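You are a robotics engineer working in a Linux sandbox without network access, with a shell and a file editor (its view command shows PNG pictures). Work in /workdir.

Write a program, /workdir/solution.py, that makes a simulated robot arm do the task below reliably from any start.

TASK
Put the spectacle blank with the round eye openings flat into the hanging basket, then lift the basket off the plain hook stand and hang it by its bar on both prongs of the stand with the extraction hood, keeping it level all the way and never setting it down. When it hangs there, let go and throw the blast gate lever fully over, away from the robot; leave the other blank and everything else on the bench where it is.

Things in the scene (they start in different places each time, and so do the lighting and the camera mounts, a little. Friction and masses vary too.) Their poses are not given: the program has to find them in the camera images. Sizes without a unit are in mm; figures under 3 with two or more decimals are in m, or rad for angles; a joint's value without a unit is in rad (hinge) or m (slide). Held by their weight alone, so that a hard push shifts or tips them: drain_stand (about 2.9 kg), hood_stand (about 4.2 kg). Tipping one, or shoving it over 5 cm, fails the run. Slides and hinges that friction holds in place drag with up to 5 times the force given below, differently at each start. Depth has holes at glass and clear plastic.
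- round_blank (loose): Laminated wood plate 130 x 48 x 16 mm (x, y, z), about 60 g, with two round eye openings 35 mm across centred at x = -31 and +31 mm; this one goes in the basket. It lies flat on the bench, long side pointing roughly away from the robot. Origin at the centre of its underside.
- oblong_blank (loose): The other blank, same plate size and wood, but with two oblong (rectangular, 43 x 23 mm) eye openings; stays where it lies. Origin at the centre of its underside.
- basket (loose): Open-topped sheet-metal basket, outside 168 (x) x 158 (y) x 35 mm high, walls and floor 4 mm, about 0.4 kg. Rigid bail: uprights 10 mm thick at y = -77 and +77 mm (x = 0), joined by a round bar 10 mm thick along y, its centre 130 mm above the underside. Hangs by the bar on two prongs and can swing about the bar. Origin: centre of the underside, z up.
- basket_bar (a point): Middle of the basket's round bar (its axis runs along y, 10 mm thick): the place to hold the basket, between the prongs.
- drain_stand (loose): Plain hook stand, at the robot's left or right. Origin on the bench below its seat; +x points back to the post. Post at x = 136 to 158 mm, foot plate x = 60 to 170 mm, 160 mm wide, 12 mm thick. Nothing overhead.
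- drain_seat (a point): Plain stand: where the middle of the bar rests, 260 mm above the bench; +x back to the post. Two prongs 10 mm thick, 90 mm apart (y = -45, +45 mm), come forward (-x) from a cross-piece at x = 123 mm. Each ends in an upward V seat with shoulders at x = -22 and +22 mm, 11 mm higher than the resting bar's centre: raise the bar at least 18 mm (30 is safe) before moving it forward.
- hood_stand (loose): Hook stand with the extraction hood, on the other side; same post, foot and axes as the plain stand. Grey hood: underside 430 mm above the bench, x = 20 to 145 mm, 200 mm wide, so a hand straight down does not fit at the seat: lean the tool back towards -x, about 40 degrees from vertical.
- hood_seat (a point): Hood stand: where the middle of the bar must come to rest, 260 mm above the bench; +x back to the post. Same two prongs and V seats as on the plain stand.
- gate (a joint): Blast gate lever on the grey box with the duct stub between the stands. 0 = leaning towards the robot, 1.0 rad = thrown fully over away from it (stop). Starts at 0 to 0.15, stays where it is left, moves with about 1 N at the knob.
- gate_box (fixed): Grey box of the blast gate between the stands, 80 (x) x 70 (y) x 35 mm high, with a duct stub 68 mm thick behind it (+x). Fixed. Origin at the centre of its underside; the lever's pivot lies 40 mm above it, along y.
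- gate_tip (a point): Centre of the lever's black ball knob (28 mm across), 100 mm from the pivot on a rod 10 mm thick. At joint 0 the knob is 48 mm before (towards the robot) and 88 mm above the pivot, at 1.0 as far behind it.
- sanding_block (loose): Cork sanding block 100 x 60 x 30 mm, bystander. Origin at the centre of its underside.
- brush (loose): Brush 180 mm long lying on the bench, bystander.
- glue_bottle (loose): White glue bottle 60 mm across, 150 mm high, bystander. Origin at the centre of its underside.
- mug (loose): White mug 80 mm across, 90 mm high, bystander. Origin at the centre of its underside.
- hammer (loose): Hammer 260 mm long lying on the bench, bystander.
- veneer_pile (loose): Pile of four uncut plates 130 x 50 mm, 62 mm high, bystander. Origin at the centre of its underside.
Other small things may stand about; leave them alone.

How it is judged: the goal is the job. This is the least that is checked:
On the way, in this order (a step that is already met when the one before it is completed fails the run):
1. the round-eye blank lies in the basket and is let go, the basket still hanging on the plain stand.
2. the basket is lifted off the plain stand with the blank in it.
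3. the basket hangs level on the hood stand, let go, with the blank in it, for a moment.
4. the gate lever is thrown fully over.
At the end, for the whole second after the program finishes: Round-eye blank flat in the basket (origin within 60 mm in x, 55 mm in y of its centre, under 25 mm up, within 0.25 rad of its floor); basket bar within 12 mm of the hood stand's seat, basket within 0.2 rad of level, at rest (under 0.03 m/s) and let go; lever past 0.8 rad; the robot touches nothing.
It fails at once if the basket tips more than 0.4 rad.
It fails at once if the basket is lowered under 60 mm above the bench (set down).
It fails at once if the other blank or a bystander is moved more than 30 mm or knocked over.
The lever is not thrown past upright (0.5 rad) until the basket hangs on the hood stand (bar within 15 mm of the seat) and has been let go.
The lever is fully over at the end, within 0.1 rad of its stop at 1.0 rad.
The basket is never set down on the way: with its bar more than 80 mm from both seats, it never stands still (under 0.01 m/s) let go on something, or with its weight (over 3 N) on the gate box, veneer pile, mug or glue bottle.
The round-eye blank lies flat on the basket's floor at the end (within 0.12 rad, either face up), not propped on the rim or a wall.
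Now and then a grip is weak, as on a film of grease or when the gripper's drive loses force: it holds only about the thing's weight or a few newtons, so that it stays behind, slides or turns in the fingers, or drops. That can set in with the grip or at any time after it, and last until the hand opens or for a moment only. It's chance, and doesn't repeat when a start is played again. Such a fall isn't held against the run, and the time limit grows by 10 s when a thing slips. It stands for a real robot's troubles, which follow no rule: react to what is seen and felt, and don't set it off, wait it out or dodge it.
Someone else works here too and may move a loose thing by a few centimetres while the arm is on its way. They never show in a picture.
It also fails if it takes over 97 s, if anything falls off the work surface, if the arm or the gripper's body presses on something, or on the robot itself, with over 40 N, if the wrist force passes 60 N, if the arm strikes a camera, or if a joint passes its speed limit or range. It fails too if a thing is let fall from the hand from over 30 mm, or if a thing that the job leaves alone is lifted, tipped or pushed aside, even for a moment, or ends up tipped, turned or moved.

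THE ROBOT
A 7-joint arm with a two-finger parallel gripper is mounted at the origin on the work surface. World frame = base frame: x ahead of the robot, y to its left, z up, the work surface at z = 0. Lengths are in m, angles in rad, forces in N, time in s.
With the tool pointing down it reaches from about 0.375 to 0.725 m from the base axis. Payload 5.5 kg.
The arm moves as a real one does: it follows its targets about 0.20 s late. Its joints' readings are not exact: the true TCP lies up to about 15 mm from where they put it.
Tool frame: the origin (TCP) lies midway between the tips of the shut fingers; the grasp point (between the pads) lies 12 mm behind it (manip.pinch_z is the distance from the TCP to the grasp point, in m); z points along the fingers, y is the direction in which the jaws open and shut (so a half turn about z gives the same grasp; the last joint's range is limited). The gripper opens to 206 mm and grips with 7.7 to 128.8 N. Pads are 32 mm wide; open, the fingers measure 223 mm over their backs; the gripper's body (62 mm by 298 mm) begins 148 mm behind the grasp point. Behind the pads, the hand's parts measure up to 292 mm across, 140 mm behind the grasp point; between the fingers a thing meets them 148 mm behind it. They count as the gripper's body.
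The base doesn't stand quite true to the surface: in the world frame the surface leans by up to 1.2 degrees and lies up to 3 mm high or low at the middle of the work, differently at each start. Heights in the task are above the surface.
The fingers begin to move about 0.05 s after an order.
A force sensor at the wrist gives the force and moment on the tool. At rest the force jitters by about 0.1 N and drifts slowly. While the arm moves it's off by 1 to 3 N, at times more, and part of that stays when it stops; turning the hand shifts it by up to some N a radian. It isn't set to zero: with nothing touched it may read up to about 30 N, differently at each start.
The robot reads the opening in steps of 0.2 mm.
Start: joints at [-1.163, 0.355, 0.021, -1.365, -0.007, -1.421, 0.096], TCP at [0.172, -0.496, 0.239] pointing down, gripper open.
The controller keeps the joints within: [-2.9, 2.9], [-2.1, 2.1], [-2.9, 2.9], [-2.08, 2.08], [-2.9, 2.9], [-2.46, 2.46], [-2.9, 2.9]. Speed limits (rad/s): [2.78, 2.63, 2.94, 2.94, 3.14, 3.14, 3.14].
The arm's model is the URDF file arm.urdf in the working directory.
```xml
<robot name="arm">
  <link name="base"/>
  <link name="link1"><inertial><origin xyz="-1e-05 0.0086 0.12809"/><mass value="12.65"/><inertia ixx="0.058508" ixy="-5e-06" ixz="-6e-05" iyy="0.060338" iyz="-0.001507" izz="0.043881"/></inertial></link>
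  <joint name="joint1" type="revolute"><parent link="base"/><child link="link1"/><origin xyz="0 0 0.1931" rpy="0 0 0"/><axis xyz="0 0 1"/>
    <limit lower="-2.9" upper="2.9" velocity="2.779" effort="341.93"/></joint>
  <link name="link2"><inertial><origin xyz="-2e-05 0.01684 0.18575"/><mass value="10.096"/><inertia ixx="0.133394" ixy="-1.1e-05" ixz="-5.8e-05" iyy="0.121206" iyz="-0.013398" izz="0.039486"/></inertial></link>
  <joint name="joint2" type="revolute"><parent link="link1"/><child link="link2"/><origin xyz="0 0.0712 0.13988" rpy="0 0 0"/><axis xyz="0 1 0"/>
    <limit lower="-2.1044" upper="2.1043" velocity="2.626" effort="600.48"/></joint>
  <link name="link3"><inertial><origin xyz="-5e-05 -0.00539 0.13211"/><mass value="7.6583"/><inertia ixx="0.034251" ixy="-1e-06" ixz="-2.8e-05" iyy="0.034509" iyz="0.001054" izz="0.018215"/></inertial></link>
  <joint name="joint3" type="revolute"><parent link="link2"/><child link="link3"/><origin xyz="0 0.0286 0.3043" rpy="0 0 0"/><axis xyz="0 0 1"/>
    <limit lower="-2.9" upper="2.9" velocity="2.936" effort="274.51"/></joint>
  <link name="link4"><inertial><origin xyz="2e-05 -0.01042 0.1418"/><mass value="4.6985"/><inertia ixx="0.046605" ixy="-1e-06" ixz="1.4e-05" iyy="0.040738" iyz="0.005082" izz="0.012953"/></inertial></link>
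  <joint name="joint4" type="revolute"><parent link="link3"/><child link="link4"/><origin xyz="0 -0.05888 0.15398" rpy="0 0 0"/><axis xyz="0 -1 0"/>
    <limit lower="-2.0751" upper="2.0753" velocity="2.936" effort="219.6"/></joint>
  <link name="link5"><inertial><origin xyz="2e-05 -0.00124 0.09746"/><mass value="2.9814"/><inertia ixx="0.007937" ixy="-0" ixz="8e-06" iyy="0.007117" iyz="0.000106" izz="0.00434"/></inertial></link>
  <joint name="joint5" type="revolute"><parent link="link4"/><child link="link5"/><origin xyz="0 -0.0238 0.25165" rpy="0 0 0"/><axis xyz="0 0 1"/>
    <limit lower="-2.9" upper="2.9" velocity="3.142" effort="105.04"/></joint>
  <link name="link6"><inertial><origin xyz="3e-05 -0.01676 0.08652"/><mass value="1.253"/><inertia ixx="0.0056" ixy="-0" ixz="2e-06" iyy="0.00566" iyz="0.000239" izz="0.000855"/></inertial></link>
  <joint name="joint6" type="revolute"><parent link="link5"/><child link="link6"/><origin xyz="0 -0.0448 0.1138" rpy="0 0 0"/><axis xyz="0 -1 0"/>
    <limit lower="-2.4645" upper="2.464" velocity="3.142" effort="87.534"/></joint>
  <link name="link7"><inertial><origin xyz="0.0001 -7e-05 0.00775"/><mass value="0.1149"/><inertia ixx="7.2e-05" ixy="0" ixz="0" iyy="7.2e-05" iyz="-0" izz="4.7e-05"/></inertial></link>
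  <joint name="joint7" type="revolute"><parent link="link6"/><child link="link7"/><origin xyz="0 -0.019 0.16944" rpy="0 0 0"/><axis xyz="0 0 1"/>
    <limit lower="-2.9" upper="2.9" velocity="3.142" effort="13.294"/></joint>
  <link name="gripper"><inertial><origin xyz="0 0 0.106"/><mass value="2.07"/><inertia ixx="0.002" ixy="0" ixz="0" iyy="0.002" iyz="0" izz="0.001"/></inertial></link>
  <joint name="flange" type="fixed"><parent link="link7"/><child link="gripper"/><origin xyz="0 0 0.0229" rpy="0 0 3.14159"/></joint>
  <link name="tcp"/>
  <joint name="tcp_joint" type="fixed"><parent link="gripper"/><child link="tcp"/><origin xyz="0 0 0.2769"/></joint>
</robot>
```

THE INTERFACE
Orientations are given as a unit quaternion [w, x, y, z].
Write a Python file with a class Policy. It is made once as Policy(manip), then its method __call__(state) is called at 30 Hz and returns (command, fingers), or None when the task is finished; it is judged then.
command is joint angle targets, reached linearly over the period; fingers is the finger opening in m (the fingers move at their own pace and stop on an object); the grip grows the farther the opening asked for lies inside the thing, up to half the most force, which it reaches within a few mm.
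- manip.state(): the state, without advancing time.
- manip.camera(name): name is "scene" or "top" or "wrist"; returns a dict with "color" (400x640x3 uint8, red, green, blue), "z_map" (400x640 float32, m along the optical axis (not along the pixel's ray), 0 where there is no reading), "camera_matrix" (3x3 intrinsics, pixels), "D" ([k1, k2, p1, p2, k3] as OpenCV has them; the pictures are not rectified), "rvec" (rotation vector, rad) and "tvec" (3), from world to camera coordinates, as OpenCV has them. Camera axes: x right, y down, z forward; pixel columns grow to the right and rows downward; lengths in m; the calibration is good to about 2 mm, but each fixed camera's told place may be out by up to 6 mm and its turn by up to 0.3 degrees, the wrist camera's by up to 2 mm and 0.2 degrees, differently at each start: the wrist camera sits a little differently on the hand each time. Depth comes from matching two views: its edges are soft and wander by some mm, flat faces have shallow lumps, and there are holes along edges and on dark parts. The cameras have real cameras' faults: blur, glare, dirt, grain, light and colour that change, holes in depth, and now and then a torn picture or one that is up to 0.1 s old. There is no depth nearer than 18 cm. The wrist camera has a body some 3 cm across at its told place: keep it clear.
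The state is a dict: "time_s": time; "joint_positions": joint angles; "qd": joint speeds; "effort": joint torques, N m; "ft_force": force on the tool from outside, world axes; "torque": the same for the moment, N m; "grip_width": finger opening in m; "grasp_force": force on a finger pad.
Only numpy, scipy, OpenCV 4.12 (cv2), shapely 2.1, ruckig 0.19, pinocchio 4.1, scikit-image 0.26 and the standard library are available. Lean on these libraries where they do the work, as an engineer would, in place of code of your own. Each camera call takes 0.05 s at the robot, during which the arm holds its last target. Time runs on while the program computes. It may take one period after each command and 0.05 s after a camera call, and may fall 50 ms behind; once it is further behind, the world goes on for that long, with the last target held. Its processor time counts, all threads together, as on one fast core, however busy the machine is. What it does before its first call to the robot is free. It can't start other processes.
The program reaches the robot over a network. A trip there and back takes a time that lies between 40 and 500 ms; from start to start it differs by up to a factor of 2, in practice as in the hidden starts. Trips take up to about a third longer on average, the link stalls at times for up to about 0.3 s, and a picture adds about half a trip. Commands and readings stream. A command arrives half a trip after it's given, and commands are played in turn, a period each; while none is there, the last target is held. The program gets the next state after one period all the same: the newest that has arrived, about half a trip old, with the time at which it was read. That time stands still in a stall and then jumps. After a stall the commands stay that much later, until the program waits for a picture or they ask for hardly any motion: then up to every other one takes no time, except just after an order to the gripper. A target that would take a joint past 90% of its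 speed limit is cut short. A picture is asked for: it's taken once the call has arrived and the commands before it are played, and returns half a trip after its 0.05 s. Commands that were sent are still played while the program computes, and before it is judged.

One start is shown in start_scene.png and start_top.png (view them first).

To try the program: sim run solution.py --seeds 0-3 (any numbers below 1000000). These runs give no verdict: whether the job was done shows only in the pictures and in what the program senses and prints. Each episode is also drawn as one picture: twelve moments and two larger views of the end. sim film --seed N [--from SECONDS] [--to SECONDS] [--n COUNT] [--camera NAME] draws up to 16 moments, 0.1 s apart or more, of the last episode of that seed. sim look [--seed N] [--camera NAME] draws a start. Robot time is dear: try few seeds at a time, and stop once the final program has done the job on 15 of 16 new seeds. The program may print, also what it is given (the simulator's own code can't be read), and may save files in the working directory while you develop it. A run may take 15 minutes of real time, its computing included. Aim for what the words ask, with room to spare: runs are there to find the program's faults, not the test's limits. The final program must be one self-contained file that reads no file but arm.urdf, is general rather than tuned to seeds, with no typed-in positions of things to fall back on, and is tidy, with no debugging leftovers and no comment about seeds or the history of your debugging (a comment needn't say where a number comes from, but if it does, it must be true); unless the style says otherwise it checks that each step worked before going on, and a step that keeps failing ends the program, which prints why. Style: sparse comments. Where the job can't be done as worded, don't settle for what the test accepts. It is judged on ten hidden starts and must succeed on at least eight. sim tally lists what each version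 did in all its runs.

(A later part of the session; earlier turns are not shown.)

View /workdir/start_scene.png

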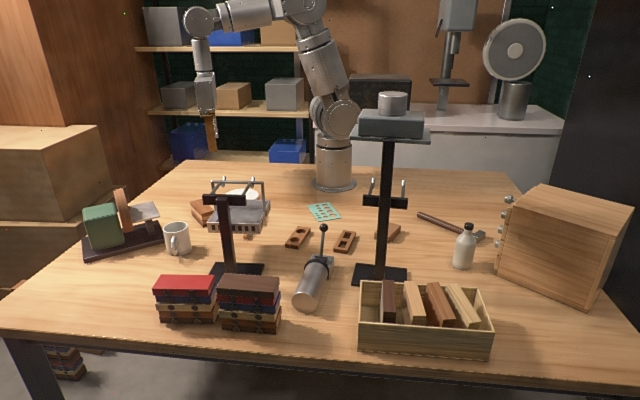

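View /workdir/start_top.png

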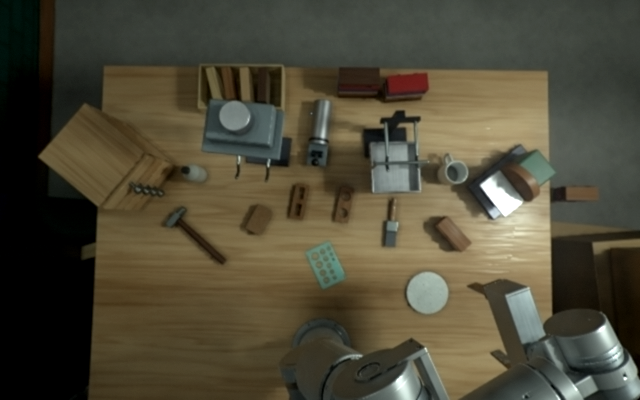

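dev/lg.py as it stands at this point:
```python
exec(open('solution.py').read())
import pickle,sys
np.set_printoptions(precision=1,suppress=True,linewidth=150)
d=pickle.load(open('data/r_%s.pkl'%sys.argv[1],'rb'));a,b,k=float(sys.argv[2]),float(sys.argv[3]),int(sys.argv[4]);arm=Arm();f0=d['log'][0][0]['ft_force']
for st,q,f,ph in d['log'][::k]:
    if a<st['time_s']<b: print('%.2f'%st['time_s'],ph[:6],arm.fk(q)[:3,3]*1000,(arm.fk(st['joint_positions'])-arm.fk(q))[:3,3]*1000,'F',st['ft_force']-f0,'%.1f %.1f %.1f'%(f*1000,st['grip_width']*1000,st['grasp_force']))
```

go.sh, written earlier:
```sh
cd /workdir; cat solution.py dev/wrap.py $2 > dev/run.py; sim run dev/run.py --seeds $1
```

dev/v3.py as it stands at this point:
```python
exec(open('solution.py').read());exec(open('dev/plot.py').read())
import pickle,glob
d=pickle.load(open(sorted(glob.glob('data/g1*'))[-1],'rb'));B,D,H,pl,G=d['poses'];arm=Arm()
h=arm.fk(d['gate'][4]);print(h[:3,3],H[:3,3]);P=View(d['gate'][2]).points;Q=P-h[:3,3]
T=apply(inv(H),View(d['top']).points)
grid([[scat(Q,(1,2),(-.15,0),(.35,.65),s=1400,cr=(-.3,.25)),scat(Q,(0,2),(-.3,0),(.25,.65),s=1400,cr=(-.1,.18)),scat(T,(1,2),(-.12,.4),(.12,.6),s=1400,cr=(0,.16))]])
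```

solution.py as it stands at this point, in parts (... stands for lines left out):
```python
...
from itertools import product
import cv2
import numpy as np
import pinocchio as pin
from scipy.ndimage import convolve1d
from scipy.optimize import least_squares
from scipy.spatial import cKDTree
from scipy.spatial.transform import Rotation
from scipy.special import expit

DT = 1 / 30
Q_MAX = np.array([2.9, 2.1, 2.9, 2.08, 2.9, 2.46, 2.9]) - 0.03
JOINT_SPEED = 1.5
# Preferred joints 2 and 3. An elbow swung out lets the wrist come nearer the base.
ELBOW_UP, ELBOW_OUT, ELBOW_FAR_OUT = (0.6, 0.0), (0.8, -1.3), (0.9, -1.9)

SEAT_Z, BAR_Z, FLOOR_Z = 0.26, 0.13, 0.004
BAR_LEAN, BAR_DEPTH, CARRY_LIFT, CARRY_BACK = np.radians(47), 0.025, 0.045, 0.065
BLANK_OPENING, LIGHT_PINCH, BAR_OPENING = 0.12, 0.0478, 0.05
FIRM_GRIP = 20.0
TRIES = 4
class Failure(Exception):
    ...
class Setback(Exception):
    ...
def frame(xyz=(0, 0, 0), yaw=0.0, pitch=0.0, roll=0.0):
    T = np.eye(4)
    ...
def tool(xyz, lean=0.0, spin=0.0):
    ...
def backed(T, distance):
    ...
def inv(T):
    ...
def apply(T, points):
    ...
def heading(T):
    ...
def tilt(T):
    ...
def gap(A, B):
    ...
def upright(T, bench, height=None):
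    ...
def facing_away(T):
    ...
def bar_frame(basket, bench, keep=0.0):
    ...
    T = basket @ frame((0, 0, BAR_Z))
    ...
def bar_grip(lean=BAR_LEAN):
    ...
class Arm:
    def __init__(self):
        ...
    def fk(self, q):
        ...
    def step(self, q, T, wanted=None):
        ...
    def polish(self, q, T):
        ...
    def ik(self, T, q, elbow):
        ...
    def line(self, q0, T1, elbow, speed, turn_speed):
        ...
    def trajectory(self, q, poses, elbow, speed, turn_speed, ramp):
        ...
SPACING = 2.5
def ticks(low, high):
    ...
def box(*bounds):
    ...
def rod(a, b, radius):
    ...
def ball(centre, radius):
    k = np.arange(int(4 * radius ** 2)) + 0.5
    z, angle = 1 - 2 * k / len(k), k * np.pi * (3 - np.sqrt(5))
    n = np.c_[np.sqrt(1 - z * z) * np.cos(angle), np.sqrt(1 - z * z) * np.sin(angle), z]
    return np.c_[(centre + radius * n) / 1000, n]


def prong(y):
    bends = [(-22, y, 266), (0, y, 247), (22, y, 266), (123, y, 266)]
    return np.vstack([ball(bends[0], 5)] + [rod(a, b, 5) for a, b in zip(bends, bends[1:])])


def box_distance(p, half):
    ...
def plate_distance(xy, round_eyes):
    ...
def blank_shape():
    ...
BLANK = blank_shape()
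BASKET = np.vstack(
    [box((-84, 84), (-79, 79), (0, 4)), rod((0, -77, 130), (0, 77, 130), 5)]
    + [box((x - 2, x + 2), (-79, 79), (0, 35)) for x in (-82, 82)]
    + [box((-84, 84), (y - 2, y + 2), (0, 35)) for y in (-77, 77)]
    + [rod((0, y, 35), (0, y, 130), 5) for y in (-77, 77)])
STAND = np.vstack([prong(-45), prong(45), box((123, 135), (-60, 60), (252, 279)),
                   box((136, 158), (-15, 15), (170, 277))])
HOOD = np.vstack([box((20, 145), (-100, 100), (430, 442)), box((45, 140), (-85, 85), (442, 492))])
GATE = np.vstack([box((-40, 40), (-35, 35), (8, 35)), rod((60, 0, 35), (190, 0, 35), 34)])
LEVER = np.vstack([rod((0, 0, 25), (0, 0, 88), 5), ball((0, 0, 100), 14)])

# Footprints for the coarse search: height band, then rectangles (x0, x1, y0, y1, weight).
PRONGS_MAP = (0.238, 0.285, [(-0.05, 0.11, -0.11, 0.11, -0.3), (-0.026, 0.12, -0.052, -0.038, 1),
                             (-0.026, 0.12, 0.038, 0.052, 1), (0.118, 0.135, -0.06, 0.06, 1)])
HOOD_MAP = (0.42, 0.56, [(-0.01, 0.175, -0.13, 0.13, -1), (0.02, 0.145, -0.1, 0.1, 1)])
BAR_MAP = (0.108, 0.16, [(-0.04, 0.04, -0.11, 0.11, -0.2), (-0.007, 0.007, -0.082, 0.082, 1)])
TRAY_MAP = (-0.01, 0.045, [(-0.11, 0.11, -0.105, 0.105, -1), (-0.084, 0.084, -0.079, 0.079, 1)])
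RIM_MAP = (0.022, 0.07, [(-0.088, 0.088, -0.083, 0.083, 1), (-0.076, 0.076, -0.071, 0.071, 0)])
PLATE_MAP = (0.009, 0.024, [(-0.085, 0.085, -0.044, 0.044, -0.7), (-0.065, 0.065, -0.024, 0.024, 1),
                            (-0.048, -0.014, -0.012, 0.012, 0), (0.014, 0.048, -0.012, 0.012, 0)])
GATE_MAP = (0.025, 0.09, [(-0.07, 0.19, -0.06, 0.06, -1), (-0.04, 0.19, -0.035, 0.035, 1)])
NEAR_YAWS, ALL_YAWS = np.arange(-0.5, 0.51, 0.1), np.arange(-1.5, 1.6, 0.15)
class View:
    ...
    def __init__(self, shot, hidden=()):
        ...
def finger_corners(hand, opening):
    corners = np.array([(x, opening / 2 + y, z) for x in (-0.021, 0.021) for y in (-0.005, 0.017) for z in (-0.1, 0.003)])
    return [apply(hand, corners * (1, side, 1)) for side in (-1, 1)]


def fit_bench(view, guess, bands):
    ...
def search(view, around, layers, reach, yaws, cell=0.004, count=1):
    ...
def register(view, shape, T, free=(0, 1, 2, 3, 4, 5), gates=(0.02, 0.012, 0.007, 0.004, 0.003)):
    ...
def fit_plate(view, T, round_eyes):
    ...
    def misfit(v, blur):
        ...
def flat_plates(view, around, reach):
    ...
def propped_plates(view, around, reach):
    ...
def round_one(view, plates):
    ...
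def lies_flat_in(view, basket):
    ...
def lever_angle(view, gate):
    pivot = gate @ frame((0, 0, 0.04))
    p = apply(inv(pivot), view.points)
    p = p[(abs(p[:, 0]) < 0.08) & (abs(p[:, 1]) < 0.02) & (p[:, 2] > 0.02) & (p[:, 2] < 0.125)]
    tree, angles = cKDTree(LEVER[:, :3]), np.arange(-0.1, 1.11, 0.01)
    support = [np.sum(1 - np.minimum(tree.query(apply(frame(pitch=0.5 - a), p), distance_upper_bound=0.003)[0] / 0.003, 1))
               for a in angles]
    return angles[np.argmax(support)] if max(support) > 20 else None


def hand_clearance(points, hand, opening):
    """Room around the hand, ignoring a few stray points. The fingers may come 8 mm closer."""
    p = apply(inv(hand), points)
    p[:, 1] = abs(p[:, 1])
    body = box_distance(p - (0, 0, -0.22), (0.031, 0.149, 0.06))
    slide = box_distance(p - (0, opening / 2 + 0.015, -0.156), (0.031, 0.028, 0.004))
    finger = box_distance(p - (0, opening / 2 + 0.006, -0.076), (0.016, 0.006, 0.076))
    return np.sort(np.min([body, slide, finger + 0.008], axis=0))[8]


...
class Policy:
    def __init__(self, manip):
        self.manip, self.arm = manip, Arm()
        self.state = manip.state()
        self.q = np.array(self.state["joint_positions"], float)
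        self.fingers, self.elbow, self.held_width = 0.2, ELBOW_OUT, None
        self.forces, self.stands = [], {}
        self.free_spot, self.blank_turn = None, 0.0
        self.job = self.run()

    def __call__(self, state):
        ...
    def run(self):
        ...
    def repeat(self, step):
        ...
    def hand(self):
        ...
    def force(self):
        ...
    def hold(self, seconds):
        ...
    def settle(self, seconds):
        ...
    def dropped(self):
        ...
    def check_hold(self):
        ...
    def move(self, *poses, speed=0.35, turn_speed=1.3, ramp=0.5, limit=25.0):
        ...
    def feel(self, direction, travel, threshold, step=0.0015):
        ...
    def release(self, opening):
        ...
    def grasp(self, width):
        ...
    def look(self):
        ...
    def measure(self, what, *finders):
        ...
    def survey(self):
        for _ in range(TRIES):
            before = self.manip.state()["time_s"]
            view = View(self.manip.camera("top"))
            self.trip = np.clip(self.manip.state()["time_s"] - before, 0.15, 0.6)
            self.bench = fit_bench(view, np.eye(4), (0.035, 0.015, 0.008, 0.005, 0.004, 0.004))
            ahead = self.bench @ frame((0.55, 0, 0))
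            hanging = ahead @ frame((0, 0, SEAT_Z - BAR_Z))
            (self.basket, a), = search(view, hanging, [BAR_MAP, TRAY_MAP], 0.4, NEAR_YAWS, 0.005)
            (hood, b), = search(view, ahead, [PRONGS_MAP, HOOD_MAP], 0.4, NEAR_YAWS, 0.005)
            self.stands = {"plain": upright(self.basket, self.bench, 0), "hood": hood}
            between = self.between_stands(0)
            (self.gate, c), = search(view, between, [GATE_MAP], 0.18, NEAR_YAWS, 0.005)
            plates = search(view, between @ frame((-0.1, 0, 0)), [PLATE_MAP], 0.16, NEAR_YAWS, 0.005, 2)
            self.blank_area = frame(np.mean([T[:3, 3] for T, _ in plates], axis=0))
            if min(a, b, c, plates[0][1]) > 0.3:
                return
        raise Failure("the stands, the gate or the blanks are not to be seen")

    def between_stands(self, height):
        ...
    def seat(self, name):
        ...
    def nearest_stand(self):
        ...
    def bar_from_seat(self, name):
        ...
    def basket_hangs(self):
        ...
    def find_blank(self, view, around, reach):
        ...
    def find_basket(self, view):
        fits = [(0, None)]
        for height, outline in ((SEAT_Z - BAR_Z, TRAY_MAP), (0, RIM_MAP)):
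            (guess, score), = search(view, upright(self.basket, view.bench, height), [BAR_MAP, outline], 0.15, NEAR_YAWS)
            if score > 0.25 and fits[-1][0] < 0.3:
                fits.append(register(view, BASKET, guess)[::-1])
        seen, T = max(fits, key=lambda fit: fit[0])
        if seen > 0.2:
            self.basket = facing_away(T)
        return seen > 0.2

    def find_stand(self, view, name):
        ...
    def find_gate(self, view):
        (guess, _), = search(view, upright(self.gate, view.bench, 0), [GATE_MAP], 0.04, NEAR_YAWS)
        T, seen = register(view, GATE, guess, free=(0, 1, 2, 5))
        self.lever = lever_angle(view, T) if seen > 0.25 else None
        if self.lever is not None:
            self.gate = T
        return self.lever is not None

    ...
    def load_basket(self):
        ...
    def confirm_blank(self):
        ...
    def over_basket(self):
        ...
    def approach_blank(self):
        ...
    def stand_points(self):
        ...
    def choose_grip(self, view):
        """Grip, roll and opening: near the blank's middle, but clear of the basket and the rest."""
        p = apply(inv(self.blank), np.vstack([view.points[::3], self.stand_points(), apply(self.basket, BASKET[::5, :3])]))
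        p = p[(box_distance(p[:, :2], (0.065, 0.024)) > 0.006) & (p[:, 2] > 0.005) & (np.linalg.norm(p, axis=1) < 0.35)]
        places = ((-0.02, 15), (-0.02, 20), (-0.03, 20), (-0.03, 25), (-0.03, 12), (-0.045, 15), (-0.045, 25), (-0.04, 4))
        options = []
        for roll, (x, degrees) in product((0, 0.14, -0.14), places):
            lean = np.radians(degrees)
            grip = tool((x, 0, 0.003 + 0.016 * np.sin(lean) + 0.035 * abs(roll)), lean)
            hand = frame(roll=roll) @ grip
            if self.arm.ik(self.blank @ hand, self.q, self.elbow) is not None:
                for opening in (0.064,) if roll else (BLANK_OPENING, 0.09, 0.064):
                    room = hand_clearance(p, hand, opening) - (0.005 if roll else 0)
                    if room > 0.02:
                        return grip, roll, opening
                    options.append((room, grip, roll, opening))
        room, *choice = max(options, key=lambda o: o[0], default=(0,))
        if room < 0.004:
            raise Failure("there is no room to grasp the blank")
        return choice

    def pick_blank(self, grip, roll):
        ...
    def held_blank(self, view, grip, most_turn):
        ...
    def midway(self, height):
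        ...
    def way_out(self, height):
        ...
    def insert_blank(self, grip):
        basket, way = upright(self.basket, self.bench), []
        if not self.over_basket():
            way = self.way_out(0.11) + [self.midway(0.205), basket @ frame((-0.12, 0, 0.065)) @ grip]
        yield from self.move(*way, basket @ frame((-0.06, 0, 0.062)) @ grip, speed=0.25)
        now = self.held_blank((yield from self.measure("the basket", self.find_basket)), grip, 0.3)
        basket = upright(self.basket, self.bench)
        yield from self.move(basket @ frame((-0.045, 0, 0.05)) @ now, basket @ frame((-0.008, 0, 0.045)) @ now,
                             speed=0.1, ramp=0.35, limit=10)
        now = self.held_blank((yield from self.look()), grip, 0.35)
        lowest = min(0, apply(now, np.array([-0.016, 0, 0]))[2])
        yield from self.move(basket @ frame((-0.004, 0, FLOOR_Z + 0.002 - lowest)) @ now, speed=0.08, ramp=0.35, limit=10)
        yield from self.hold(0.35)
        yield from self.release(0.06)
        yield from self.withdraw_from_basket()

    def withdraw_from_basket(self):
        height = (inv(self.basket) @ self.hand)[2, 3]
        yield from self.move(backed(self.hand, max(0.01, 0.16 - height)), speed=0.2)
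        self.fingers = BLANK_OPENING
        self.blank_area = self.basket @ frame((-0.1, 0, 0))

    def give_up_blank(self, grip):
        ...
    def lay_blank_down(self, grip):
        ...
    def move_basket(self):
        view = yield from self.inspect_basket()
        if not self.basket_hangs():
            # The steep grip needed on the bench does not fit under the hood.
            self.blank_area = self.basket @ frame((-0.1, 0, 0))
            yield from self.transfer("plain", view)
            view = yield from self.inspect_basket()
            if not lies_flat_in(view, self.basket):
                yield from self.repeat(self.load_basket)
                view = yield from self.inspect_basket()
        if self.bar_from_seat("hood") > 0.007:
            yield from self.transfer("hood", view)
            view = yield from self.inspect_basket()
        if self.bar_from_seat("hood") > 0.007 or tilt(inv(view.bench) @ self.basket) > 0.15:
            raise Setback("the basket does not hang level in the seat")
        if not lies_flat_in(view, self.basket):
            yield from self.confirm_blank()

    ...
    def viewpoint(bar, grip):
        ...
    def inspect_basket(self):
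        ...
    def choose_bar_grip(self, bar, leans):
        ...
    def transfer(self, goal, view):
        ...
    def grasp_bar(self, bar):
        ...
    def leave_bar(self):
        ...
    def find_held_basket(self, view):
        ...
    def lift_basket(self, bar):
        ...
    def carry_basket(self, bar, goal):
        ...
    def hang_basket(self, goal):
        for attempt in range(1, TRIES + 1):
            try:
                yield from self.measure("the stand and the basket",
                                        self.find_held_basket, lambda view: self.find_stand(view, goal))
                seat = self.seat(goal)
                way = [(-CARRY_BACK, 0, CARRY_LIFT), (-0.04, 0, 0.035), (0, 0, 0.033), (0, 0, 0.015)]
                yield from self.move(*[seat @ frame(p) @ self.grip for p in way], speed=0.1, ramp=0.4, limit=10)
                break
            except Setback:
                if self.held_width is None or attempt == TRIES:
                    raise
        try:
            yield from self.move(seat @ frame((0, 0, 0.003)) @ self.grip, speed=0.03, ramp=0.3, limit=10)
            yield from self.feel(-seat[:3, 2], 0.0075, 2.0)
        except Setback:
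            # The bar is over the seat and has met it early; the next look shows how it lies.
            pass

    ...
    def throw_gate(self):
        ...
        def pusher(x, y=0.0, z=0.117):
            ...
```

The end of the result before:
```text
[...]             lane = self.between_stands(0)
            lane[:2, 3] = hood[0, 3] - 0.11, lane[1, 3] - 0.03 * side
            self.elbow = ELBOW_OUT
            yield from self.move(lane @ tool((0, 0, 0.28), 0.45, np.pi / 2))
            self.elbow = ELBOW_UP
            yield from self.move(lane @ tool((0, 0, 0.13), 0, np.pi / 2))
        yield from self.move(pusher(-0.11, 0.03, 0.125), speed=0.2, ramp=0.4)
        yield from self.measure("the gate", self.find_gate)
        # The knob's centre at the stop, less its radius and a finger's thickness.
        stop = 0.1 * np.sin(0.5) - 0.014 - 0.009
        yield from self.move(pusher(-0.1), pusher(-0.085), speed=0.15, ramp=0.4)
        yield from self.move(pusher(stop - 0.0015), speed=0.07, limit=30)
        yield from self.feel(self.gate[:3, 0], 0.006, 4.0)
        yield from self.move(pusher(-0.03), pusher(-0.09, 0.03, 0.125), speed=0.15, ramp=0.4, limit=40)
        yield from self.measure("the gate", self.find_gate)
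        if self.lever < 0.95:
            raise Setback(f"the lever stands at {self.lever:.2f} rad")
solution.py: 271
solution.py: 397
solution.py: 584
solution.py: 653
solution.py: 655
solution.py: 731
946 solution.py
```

```bash
cd /workdir; python - <<'E'
s=open('/workdir/solution.py').read()
def rep(a,b):
    global s
    assert s.count(a)==1,(a,s.count(a));s=s.replace(a,b)
rep("(0, 0, 0.033), (0, 0, 0.015)]","(0, 0, 0.033), (0, 0, 0.02)]")
rep('''            yield from self.move(seat @ frame((0, 0, 0.003)) @ self.grip, speed=0.03, ramp=0.3, limit=10)
''','''            self.find_held_basket((yield from self.look()))
            yield from self.move(*[seat @ frame((0, 0, z)) @ self.grip for z in (0.018, 0.002)],
                                 speed=0.03, ramp=0.3, limit=10)
''')
rep("# The bar is over the seat and has met it early; the next look shows how it lies.","# The bar has met the seat early or dropped onto it; the next look shows how it lies.")
rep("        self.free_spot, self.blank_turn = None, 0.0\n","""        self.bench = self.trip = self.basket = self.gate = self.lever = self.grip = self.swing = None
        self.blank = self.blank_area = self.blank_turn = self.free_spot = self.opening = None
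""")
rep("            ahead = self.bench @ frame((0.55, 0, 0))","            ahead = self.bench @ frame((MID_REACH, 0, 0))")
rep("JOINT_SPEED = 1.5\n","JOINT_SPEED, MID_REACH = 1.5, 0.55\n")
rep('''            # The steep grip needed on the bench does not fit under the hood.
            self.blank_area = self.basket @ frame((-0.1, 0, 0))
''','''            self.blank_area = self.basket @ frame((-0.1, 0, 0))
            # The steep grip needed for a fallen basket does not fit under the hood.
''')
rep("np.sort(np.min([body, slide, finger + 0.008], axis=0))[8]","np.sort(np.r_[np.min([body, slide, finger + 0.008], axis=0), np.ones(9)])[8]")
rep("    corners = np.array([(x, opening / 2 + y, z) for x in (-0.021, 0.021) for y in (-0.005, 0.017) for z in (-0.1, 0.003)])","    corners = np.array(list(product((-0.021, 0.021), (-0.005, 0.017), (-0.1, 0.003)))) + (0, opening / 2, 0)")
rep('''    support = [np.sum(1 - np.minimum(tree.query(apply(frame(pitch=0.5 - a), p), distance_upper_bound=0.003)[0] / 0.003, 1))
               for a in angles]
''','''    distances = [tree.query(apply(frame(pitch=0.5 - a), p), distance_upper_bound=0.003)[0] for a in angles]
    support = [np.maximum(1 - d / 0.003, 0).sum() for d in distances]
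''')
rep('''            (guess, score), = search(view, upright(self.basket, view.bench, height), [BAR_MAP, outline], 0.15, NEAR_YAWS)
''','''            around = upright(self.basket, view.bench, height)
            (guess, score), = search(view, around, [BAR_MAP, outline], 0.15, NEAR_YAWS)
''')
rep('''        p = apply(inv(self.blank), np.vstack([view.points[::3], self.stand_points(), apply(self.basket, BASKET[::5, :3])]))
''','''        p = np.vstack([view.points[::3], self.stand_points(), apply(self.basket, BASKET[::5, :3])])
        p = apply(inv(self.blank), p)
''')
rep("(-0.03, 12), (-0.045, 15), (-0.045, 25), (-0.04, 4))","(-0.03, 12),\n                  (-0.045, 15), (-0.045, 25), (-0.04, 4))")
rep('''        yield from self.move(basket @ frame((-0.004, 0, FLOOR_Z + 0.002 - lowest)) @ now, speed=0.08, ramp=0.35, limit=10)
''','''        rest = basket @ frame((-0.004, 0, FLOOR_Z + 0.002 - lowest))
        yield from self.move(rest @ now, speed=0.08, ramp=0.35, limit=10)
''')
open('/workdir/solution.py','w').write(s)
E
awk 'length>120{print FILENAME": "FNR}' solution.py; sim run solution.py --seeds 100-105
```

```text
seed 100: ran (48.28 s, 1.38 s of it while the program computed)
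  peaks (forces smoothed over 0.04 s; joint_speed as a share of its limit): {'wrist_N': 9.28, 'joint_speed': 0.54}
  printed:
    Job done.
seed 101: ran (48.74 s, 1.46 s of it while the program computed)
  peaks (forces smoothed over 0.04 s; joint_speed as a share of its limit): {'wrist_N': 13.68, 'joint_speed': 0.54}
  printed:
    Job done.
seed 102: ran (57.58 s, 1.97 s of it while the program computed)
  peaks (forces smoothed over 0.04 s; joint_speed as a share of its limit): {'wrist_N': 14.31, 'joint_speed': 0.54}; upsets: ['round_blank was moved 26 mm at 2.0 s']
  printed:
    9.6 s, load_basket: the load slipped out of the fingers.
    Job done.
seed 103: ran (49.59 s, 1.86 s of it while the program computed)
  peaks (forces smoothed over 0.04 s; joint_speed as a share of its limit): {'wrist_N': 16.92, 'joint_speed': 0.54}; upsets: ['round_blank was moved 18 mm at 2.3 s']
  printed:
    Job done.
seed 104: ran (57.6 s, 1.64 s of it while the program computed)
  peaks (forces smoothed over 0.04 s; joint_speed as a share of its limit): {'wrist_N': 12.9, 'joint_speed': 0.54}
  printed:
    49.0 s, throw_gate: the lever stands at 0.91 rad.
    Job done.
seed 105: ran (51.23 s, 1.62 s of it while the program computed)
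  peaks (forces smoothed over 0.04 s; joint_speed as a share of its limit): {'wrist_N': 12.07, 'joint_speed': 0.54}; upsets: ['round_blank was moved 29 mm at 3.9 s']
  printed:
    Job done.
seed 100 drawn, picture: /workdir/pics/film_40_100.png
seed 101 drawn, picture: /workdir/pics/film_40_101.png
seed 102 drawn, picture: /workdir/pics/film_40_102.png
seed 103 drawn, picture: /workdir/pics/film_40_103.png
seed 104 drawn, picture: /workdir/pics/film_40_104.png
seed 105 drawn, picture: /workdir/pics/film_40_105.png
6 run
```

```bash
cd /workdir; sim film --seed 102 --from 6 --to 9.3 --n 12 --camera wrist; sim film --seed 104 --from 41 --to 49 --n 12 --camera wrist
```

```text
picture: /workdir/pics/part_2_102.png
picture: /workdir/pics/part_3_104.png
```

View /workdir/pics/part_2_102.png

View /workdir/pics/part_3_104.png

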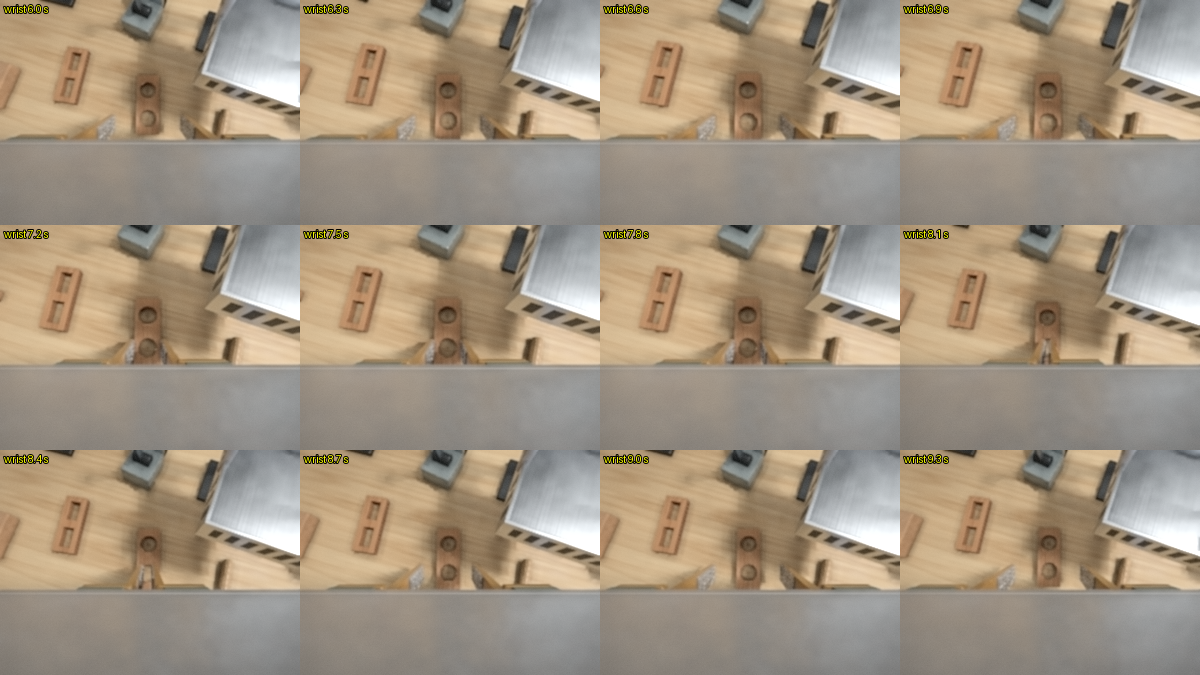

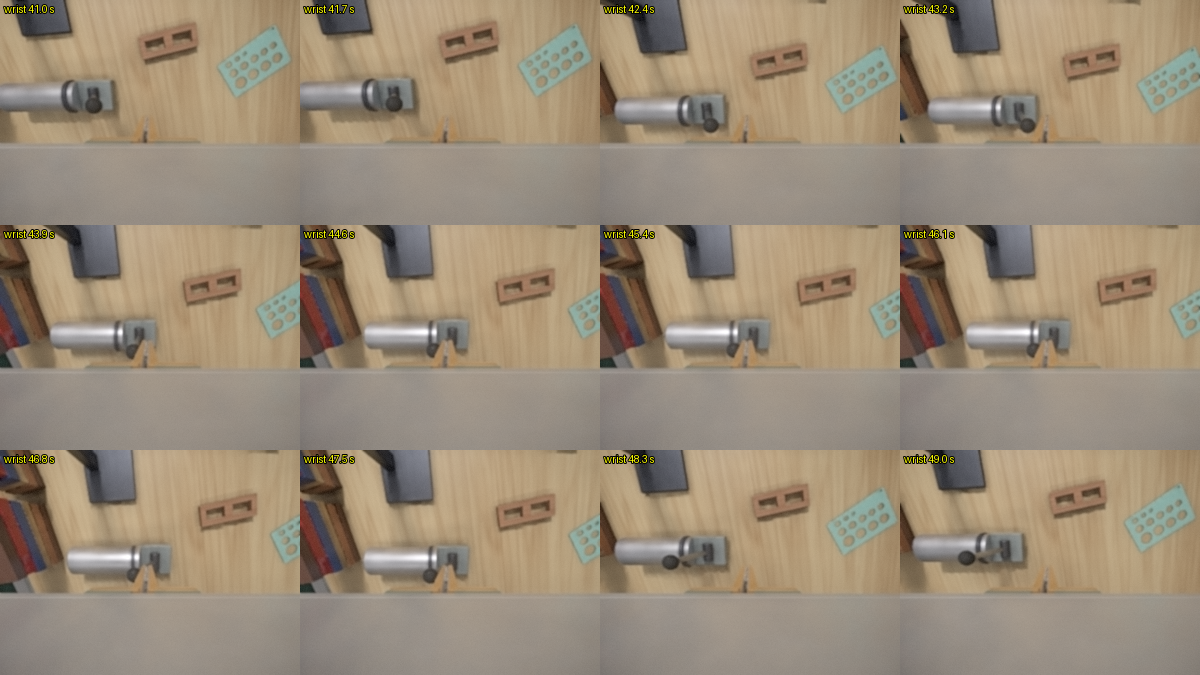

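```bash
cd /workdir; bash dev/go.sh 104 | tee /tmp/o; cat > dev/t4.py <<'E'
exec(open('solution.py').read());exec(open('dev/plot.py').read())
import pickle,glob,sys
np.set_printoptions(precision=1,suppress=True,linewidth=170)
def s(T): return np.r_[T[:3,3],Rotation.from_matrix(T[:3,:3]).as_euler('ZYX')]*1000
arm=Arm();rows=[]
for f in sorted(glob.glob('data/r_*'),key=__import__('os').path.getmtime):
  d=pickle.load(open(f,'rb'))
  class M:
    def state(s):return d['log'][0][0]
    def camera(s,n):return d['shots'][0][1]
  P=Policy(M());P.survey();out=[];g0=P.gate
  for n,k,st,q,ph in d['shots'][1:]:
    if ph[:4]!='thro':continue
    h=arm.fk(q);v=View(k,finger_corners(h,st['grip_width']));v.bench=fit_bench(v,P.bench,(0.02, 0.008, 0.004, 0.003, 0.002))
    (g,_),=search(v,upright(P.gate,v.bench,0),[GATE_MAP],.04,NEAR_YAWS);ok=P.find_gate(v);out.append('%s %s %.2f'%(s(g)[[0]],s(P.gate)[:4],P.lever or -9))
    if sys.argv[1] in f:Q=apply(inv(P.gate),v.points);rows.append([scat(Q,(0,2),(-.1,0),(.22,.16),s=2500,cr=(-.05,.05)),scat(Q,(0,1),(-.1,-.07),(.22,.07),s=2500,cr=(.01,.15))])
  if out:print(f[7:13],' | '.join(out))
grid(rows)
E
F=$(grep -o 'r_[0-9a-f]*' /tmp/o | cut -c3-); OMP_NUM_THREADS=1 python dev/t4.py $F; python dev/lg.py $F 42.5 48 6
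```

View /workdir/m.png

```text
seed 104: ran (57.88 s, 1.8 s of it while the program computed)
  peaks (forces smoothed over 0.04 s; joint_speed as a share of its limit): {'wrist_N': 12.74, 'joint_speed': 0.54}
  printed:
    49.2 s, g: the lever stands at 0.90 rad.
    Job done.
    approach_blank@0.0 pick_blank@4.8 insert_blank@8.5 inspect_basket@16.9 grasp_bar@19.5 lift_basket@22.4 carry_basket@23.8 hang_basket@28.6 inspect_basket@35.3 throw_gate@36.7 throw_gate@49.2
    lever 0.9899999999999994 bar [ 0.238  -1.1986  0.9541]
    data/r_b6f03e.pkl
seed 104 drawn, picture: /workdir/pics/film_41_104.png
1 run
770f74 [704.6] [705.7 -22.3   2.2 190. ] 0.15 | [705.7] [706.2 -22.1   2.1 184.3] 0.99
7588d9 [674.3] [675.7 -31.3   7.8  53.5] 0.09 | [675.7] [675.9 -31.5   7.8  52.6] 0.99
939a2b [694.] [ 695.9  -25.8    3.5 -181.5] 0.10 | [695.8] [ 696.   -26.     3.5 -183.4] 0.99
449018 [700.7] [ 703.6   16.4    4.2 -151.9] 0.08 | [703.6] [ 704.    15.7    4.1 -152.9] 0.99
d03379 [675.5] [675.6  18.7   6.5 -80.7] 0.14 | [675.6] [675.4  18.4   6.5 -81.1] 1.00
1d44e1 [685.7] [687.9  -8.3   4.3 102.5] 0.05 | [687.9] [687.4  -8.2   4.4 100.2] 1.00
fd8bfb [683.5] [ 683.7  -29.9    7.7 -188.3] 0.01 | [683.7] [ 683.8  -29.8    7.7 -193.4] 0.99
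cd50d7 [700.5] [699.5 -32.7   5.5  -5.5] 0.12 | [699.5] [699.2 -32.9   5.4  -7.1] 0.99
52499b [685.6] [685.6  12.5   3.  184.6] 0.08 | [685.6] [685.8  12.4   2.9 182.8] 0.99
e4f902 [711.4] [712.1 -26.9   2.7 -11.6] 0.06 | [712.1] [712.4 -27.3   2.7 -12.1] 1.00
94fe3c [711.4] [712.  -26.8   2.7 -13.2] 0.06 | [712.] [712.9 -26.9   2.7 -15.1] 0.99
2e0586 [700.3] [702.4  16.3   9.5 146.1] 0.01 | [702.4] [702.4  16.5   9.6 143.5] 0.99
acd992 [691.3] [693.7  14.2   6.9 -37.7] 0.10 | [693.6] [693.9  14.2   6.8 -42.4] 0.99
7c6a35 [691.3] [690.1  15.9   4.6 176.9] 0.12 | [690.1] [690.6  15.5   4.6 180.3] 0.99
5ca3bd [711.5] [713.1 -20.1   7.3 -45.6] 0.02 | [713.1] [713.7 -20.6   7.4 -45.1] 0.99
eabc76 [685.] [683.4   6.9   4.9   9.5] 0.11 | [683.5] [683.4   7.1   4.9   6.9] 1.00
b6f03e [694.4] [ 683.2  -20.8    3.3 -184.4] 0.31 | [694.3] [ 697.2  -23.4    3.5 -185.1] 0.90 | [697.2] [ 697.   -23.5    3.5 -184.2] 0.91 | [696.3] [ 696.9  -23.6    3.4 -184.5] 0.99
42.52 throw_ [601.1  -5.8 120.8] [-6.4  3.4  0.1] F [-0.7 -0.9  0.2] 0.0 0.4 0.0
42.73 throw_ [609.6  -7.4 120.8] [-9.2  2.7 -0.2] F [ 0.2 -0.7  0.3] 0.0 0.4 0.0
42.92 throw_ [623.2  -9.9 120.7] [-21.6   4.4  -0. ] F [-0.9 -0.5  0.1] 0.0 0.4 0.0
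43.12 throw_ [636.9 -12.5 120.6] [-24.5   5.    0.6] F [-0.2 -1.1  0. ] 0.0 0.4 0.0
43.33 throw_ [650.7 -15.  120.6] [-24.2   4.5   0. ] F [-0.3 -1.  -0.4] 0.0 0.4 0.0
43.51 throw_ [664.5 -17.6 120.5] [-25.8   4.7   0. ] F [-0.5 -0.6  0.2] 0.0 0.4 0.0
43.72 throw_ [678.2 -20.2 120.4] [-25.9   4.8   0.3] F [-5.   0.4  4.4] 0.0 0.4 2.2
43.92 throw_ [692.  -22.7 120.3] [-25.4   4.7   0.2] F [-3.8  0.5  3.3] 0.0 0.4 1.7
44.12 throw_ [703.5 -24.9 120.3] [-23.    4.3   0.1] F [-2.5  0.1  2.3] 0.0 0.4 1.3
44.32 throw_ [706.7 -25.5 120.2] [-12.6   2.4   0. ] F [-2.7 -0.9 -1.4] 0.0 0.4 1.2
44.52 throw_ [706.8 -25.5 120.2] [-2.8  0.7 -0.7] F [-2.9  0.2 -3.4] 0.0 0.4 1.4
44.73 throw_ [706.8 -25.5 120.2] [-0.9  0.3 -0.4] F [-2.9  0.1 -2.9] 0.0 0.4 1.3
44.92 throw_ [706.8 -25.5 120.2] [-0.6  0.2  0.2] F [-3.   0.1 -3.1] 0.0 0.4 1.4
45.12 throw_ [708.2 -25.8 120.2] [-1.5  0.3  0.3] F [-2.6 -0.3 -0.1] 0.0 0.4 1.2
45.33 throw_ [708.2 -25.8 120.2] [-0.8  0.2  0.2] F [-3.2  0.3 -0.9] 0.0 0.4 1.2
45.51 throw_ [708.2 -25.8 120.2] [ 0.2 -0.  -0.1] F [-2.4  0.   0.1] 0.0 0.4 1.1
45.72 throw_ [709.7 -26.1 120.2] [-1.3  0.2 -0.1] F [-1.8  0.5 -0.1] 0.0 0.4 0.7
45.92 throw_ [709.7 -26.1 120.2] [-1.   0.2  0. ] F [-3.5 -0.5 -3. ] 0.0 0.4 1.4
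46.12 throw_ [710.8 -26.3 120.2] [-1.2  0.1 -0.2] F [-3.1  0.5 -2. ] 0.0 0.4 1.4
46.33 throw_ [711.2 -26.4 120.2] [-1.6  0.2 -0.1] F [-3.   0.  -2.6] 0.0 0.4 1.3
46.52 throw_ [711.2 -26.4 120.2] [-0.1  0.2  0.1] F [-3.3 -0.7 -3.2] 0.0 0.4 1.5
46.72 throw_ [712.7 -26.6 120.2] [-1.3  0.3 -0. ] F [-3.   0.3 -1.5] 0.0 0.4 1.3
46.92 throw_ [712.7 -26.6 120.2] [-1.3  0.2  0.1] F [-3.4  1.  -2.8] 0.0 0.4 1.5
47.12 throw_ [712.7 -26.6 120.2] [ 0.   0.  -0.1] F [-3.3 -0.9 -2.1] 0.0 0.4 1.4
47.33 throw_ [707.7 -25.6 120.3] [ 4.9 -1.  -0.2] F [-3.  -1.1 -1.7] 0.0 0.4 1.2
47.52 throw_ [683.5 -21.  120.5] [28.9 -5.6 -0.6] F [ 1. -1.  1.] 0.0 0.4 0.0
47.73 throw_ [654.9 -13.2 121.3] [ 44.8 -12.5  -4.4] F [ 0.4 -0.5  0.3] 0.0 0.4 0.0
47.92 throw_ [630.2   2.7 124.4] [ 42.6 -25.5  -6.6] F [-0.6 -1.6  0.4] 0.0 0.4 0.0
```

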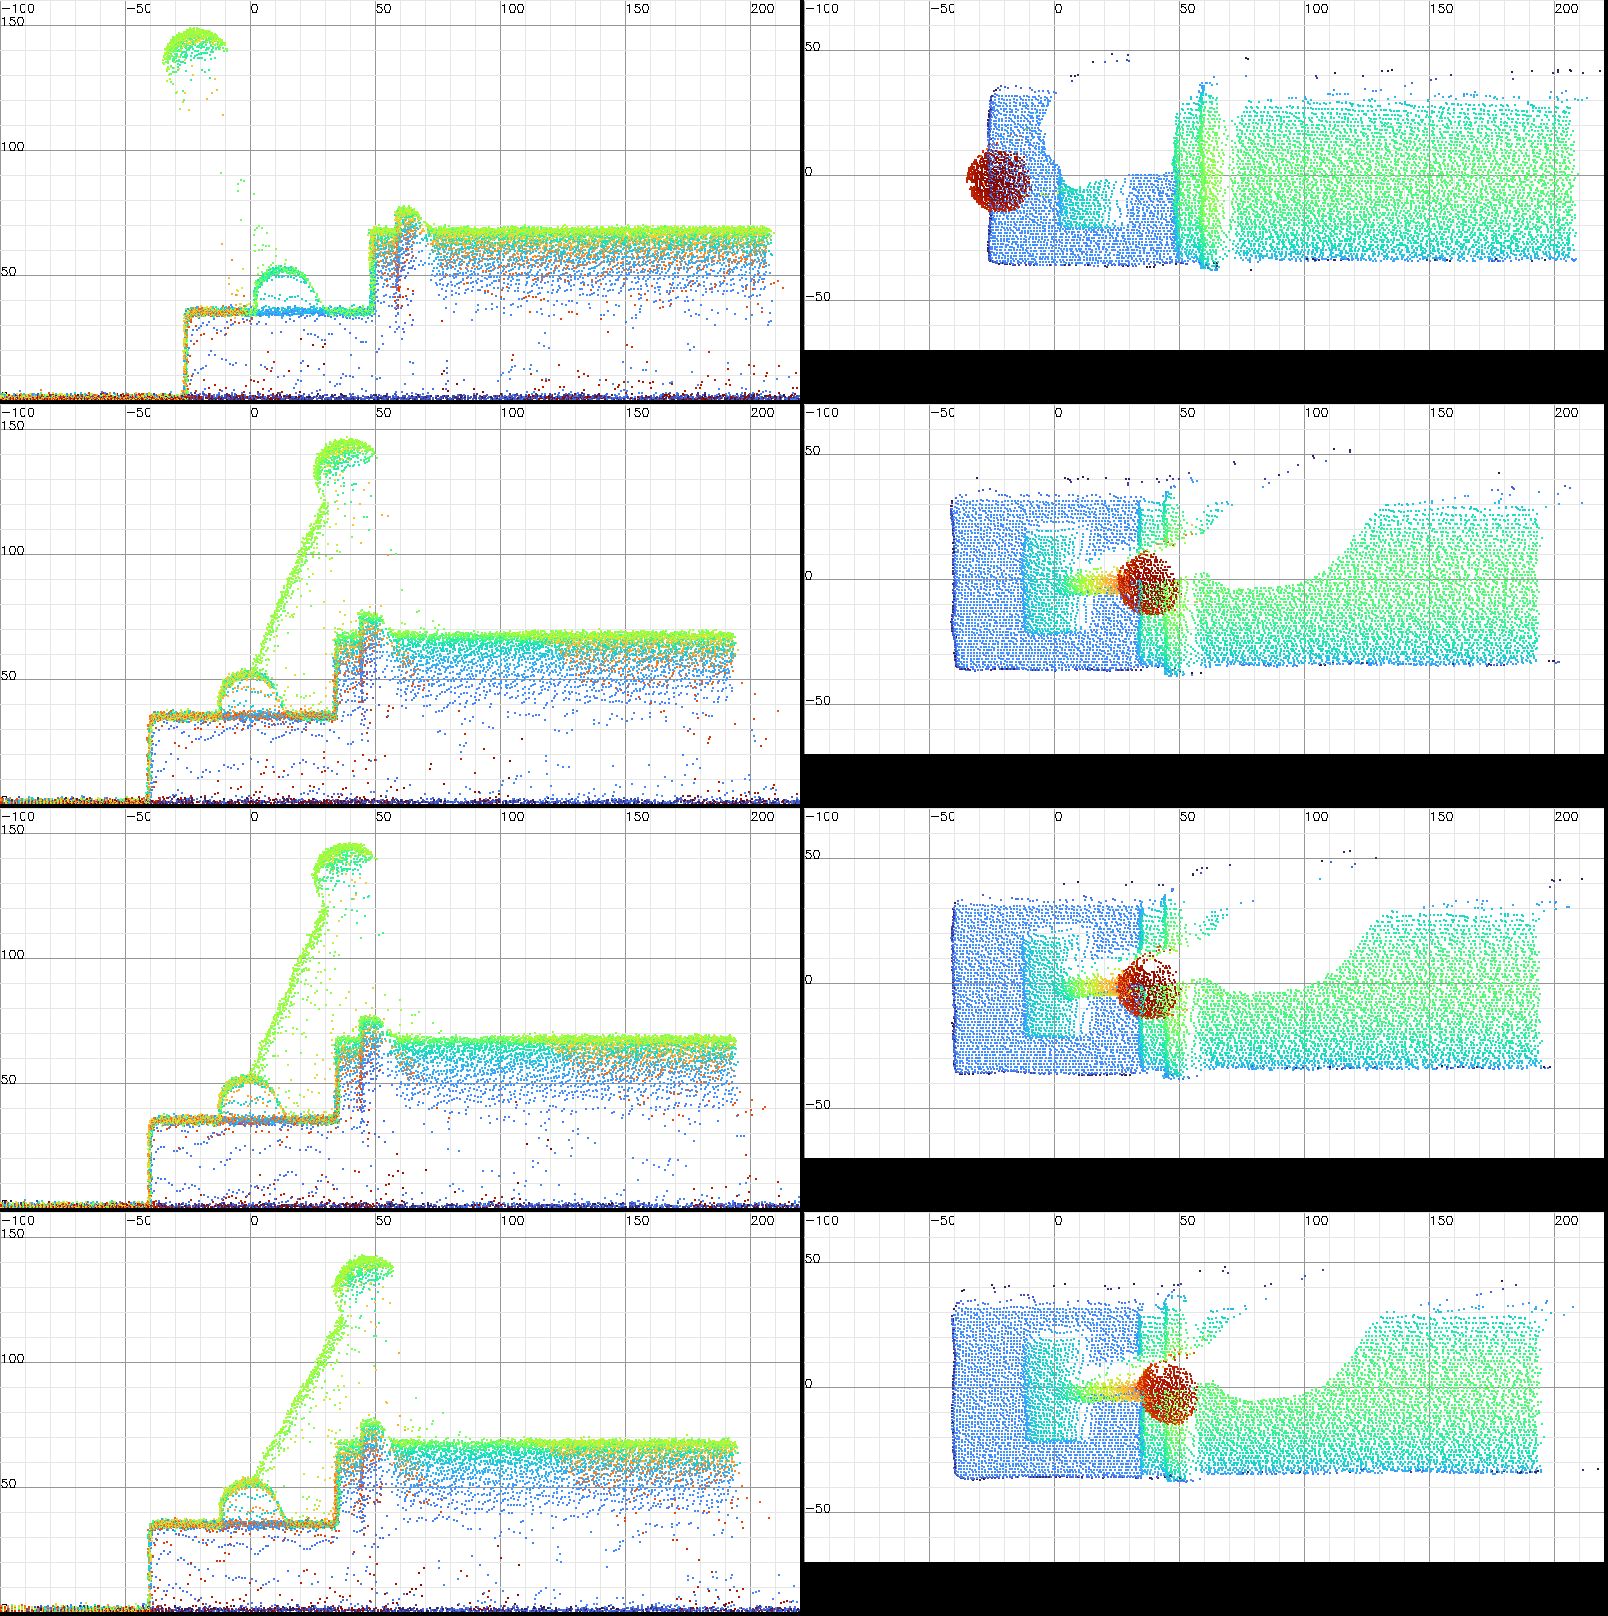

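```bash
cd /workdir; python - <<'E'
s=open('/workdir/solution.py').read()
def rep(a,b):
    global s
    assert s.count(a)==1,(a,s.count(a));s=s.replace(a,b)
rep("def prong(y):",'''def front_ring(x, z, inner, outer):
    face = box((x, x + 1), (-outer, outer), (z - outer, z + outer))
    radius = np.hypot(face[:, 1] * 1000, face[:, 2] * 1000 - z)
    return face[(face[:, 3] < 0) & (radius >= inner) & (radius <= outer)]


def prong(y):''')
rep("GATE = np.vstack([box((-40, 40), (-35, 35), (8, 35)), rod((60, 0, 35), (190, 0, 35), 34)])\n",'''GATE = np.vstack([box((-40, 40), (-35, 35), (8, 35)), rod((0, -20, 40), (0, 20, 40), 12),
                  rod((34, 0, 34), (194, 0, 34), 34), front_ring(34, 34, 0, 34),
                  rod((44, 0, 34), (53, 0, 34), 41), front_ring(44, 34, 34, 41)])
''')
rep("register(view, GATE, guess, free=(0, 1, 2, 5))","register(view, GATE, guess, free=(0, 1, 2, 5), gates=(0.012, 0.007, 0.004, 0.003))")
open('/workdir/solution.py','w').write(s)
E
cat > dev/t5.py <<'E'
exec(open('solution.py').read())
import pickle,glob,sys
np.set_printoptions(precision=1,suppress=True,linewidth=170)
arm=Arm();rng=np.random.default_rng(0)
for f in sorted(glob.glob('data/r_*'))[int(sys.argv[1])::4]:
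  d=pickle.load(open(f,'rb'))
  class M:
    def state(s):return d['log'][0][0]
    def camera(s,n):return d['shots'][0][1]
  P=Policy(M());P.survey();out=[]
  for n,k,st,q,ph in d['shots'][1:]:
    if ph[:4]!='thro':continue
    h=arm.fk(q);v=View(k,finger_corners(h,st['grip_width']));v.bench=fit_bench(v,P.bench,(0.02, 0.008, 0.004, 0.003, 0.002))
    P.find_gate(v);r=[register(v,GATE,P.gate@frame((dx,rng.uniform(-.005,.005),0),rng.uniform(-.06,.06)),free=(0,1,2,5),gates=(0.012, 0.007, 0.004, 0.003)) for dx in (-.009,-.005,.005,.009)]
    out.append('x%.1f a%.2f seen%.2f spread%.1f'%(P.gate[0,3]*1000,P.lever,min(x[1] for x in r),1000*max(gap(x[0],P.gate) for x in r)))
  if out:print(f[7:13],' | '.join(out))
E
export OMP_NUM_THREADS=1 OPENBLAS_NUM_THREADS=1; for i in 0 1 2 3; do python dev/t5.py $i > /tmp/m$i.txt & done; wait; cat /tmp/m[0-3].txt
```

```text
1d44e1 x688.3 a0.04 seen0.67 spread0.1 | x688.0 a1.00 seen0.65 spread0.1
52499b x686.4 a0.07 seen0.67 spread0.2 | x686.0 a1.00 seen0.64 spread0.1
7c6a35 x690.5 a0.11 seen0.66 spread0.2 | x690.7 a1.00 seen0.65 spread0.2
acd992 x694.1 a0.09 seen0.66 spread0.1 | x693.7 a1.00 seen0.65 spread0.3
5ca3bd x713.9 a0.01 seen0.69 spread0.1 | x713.6 a0.99 seen0.66 spread0.1
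939a2b x696.4 a0.09 seen0.67 spread0.2 | x696.1 a1.00 seen0.64 spread0.2
b6f03e x697.4 a0.14 seen0.68 spread0.1 | x697.0 a0.91 seen0.64 spread0.1 | x697.1 a0.91 seen0.63 spread0.2 | x697.3 a1.00 seen0.63 spread0.1
e4f902 x712.9 a0.05 seen0.67 spread0.3 | x712.6 a1.00 seen0.64 spread0.2
2e0586 x703.0 a-0.00 seen0.67 spread0.1 | x702.8 a1.00 seen0.63 spread0.1
7588d9 x675.9 a0.09 seen0.66 spread0.1 | x676.0 a1.00 seen0.63 spread0.2
94fe3c x712.9 a0.05 seen0.67 spread0.2 | x712.7 a1.00 seen0.64 spread0.1
cd50d7 x700.3 a0.11 seen0.69 spread0.2 | x699.9 a0.99 seen0.62 spread0.1
eabc76 x684.0 a0.10 seen0.69 spread0.2 | x683.6 a1.00 seen0.67 spread0.1
449018 x704.3 a0.07 seen0.67 spread0.2 | x704.0 a0.99 seen0.63 spread0.2
770f74 x706.4 a0.14 seen0.65 spread0.1 | x706.2 a1.00 seen0.65 spread0.2
d03379 x676.2 a0.13 seen0.67 spread0.2 | x675.9 a1.00 seen0.64 spread0.1
fd8bfb x684.0 a-0.00 seen0.67 spread0.1 | x684.0 a1.00 seen0.64 spread0.1
```

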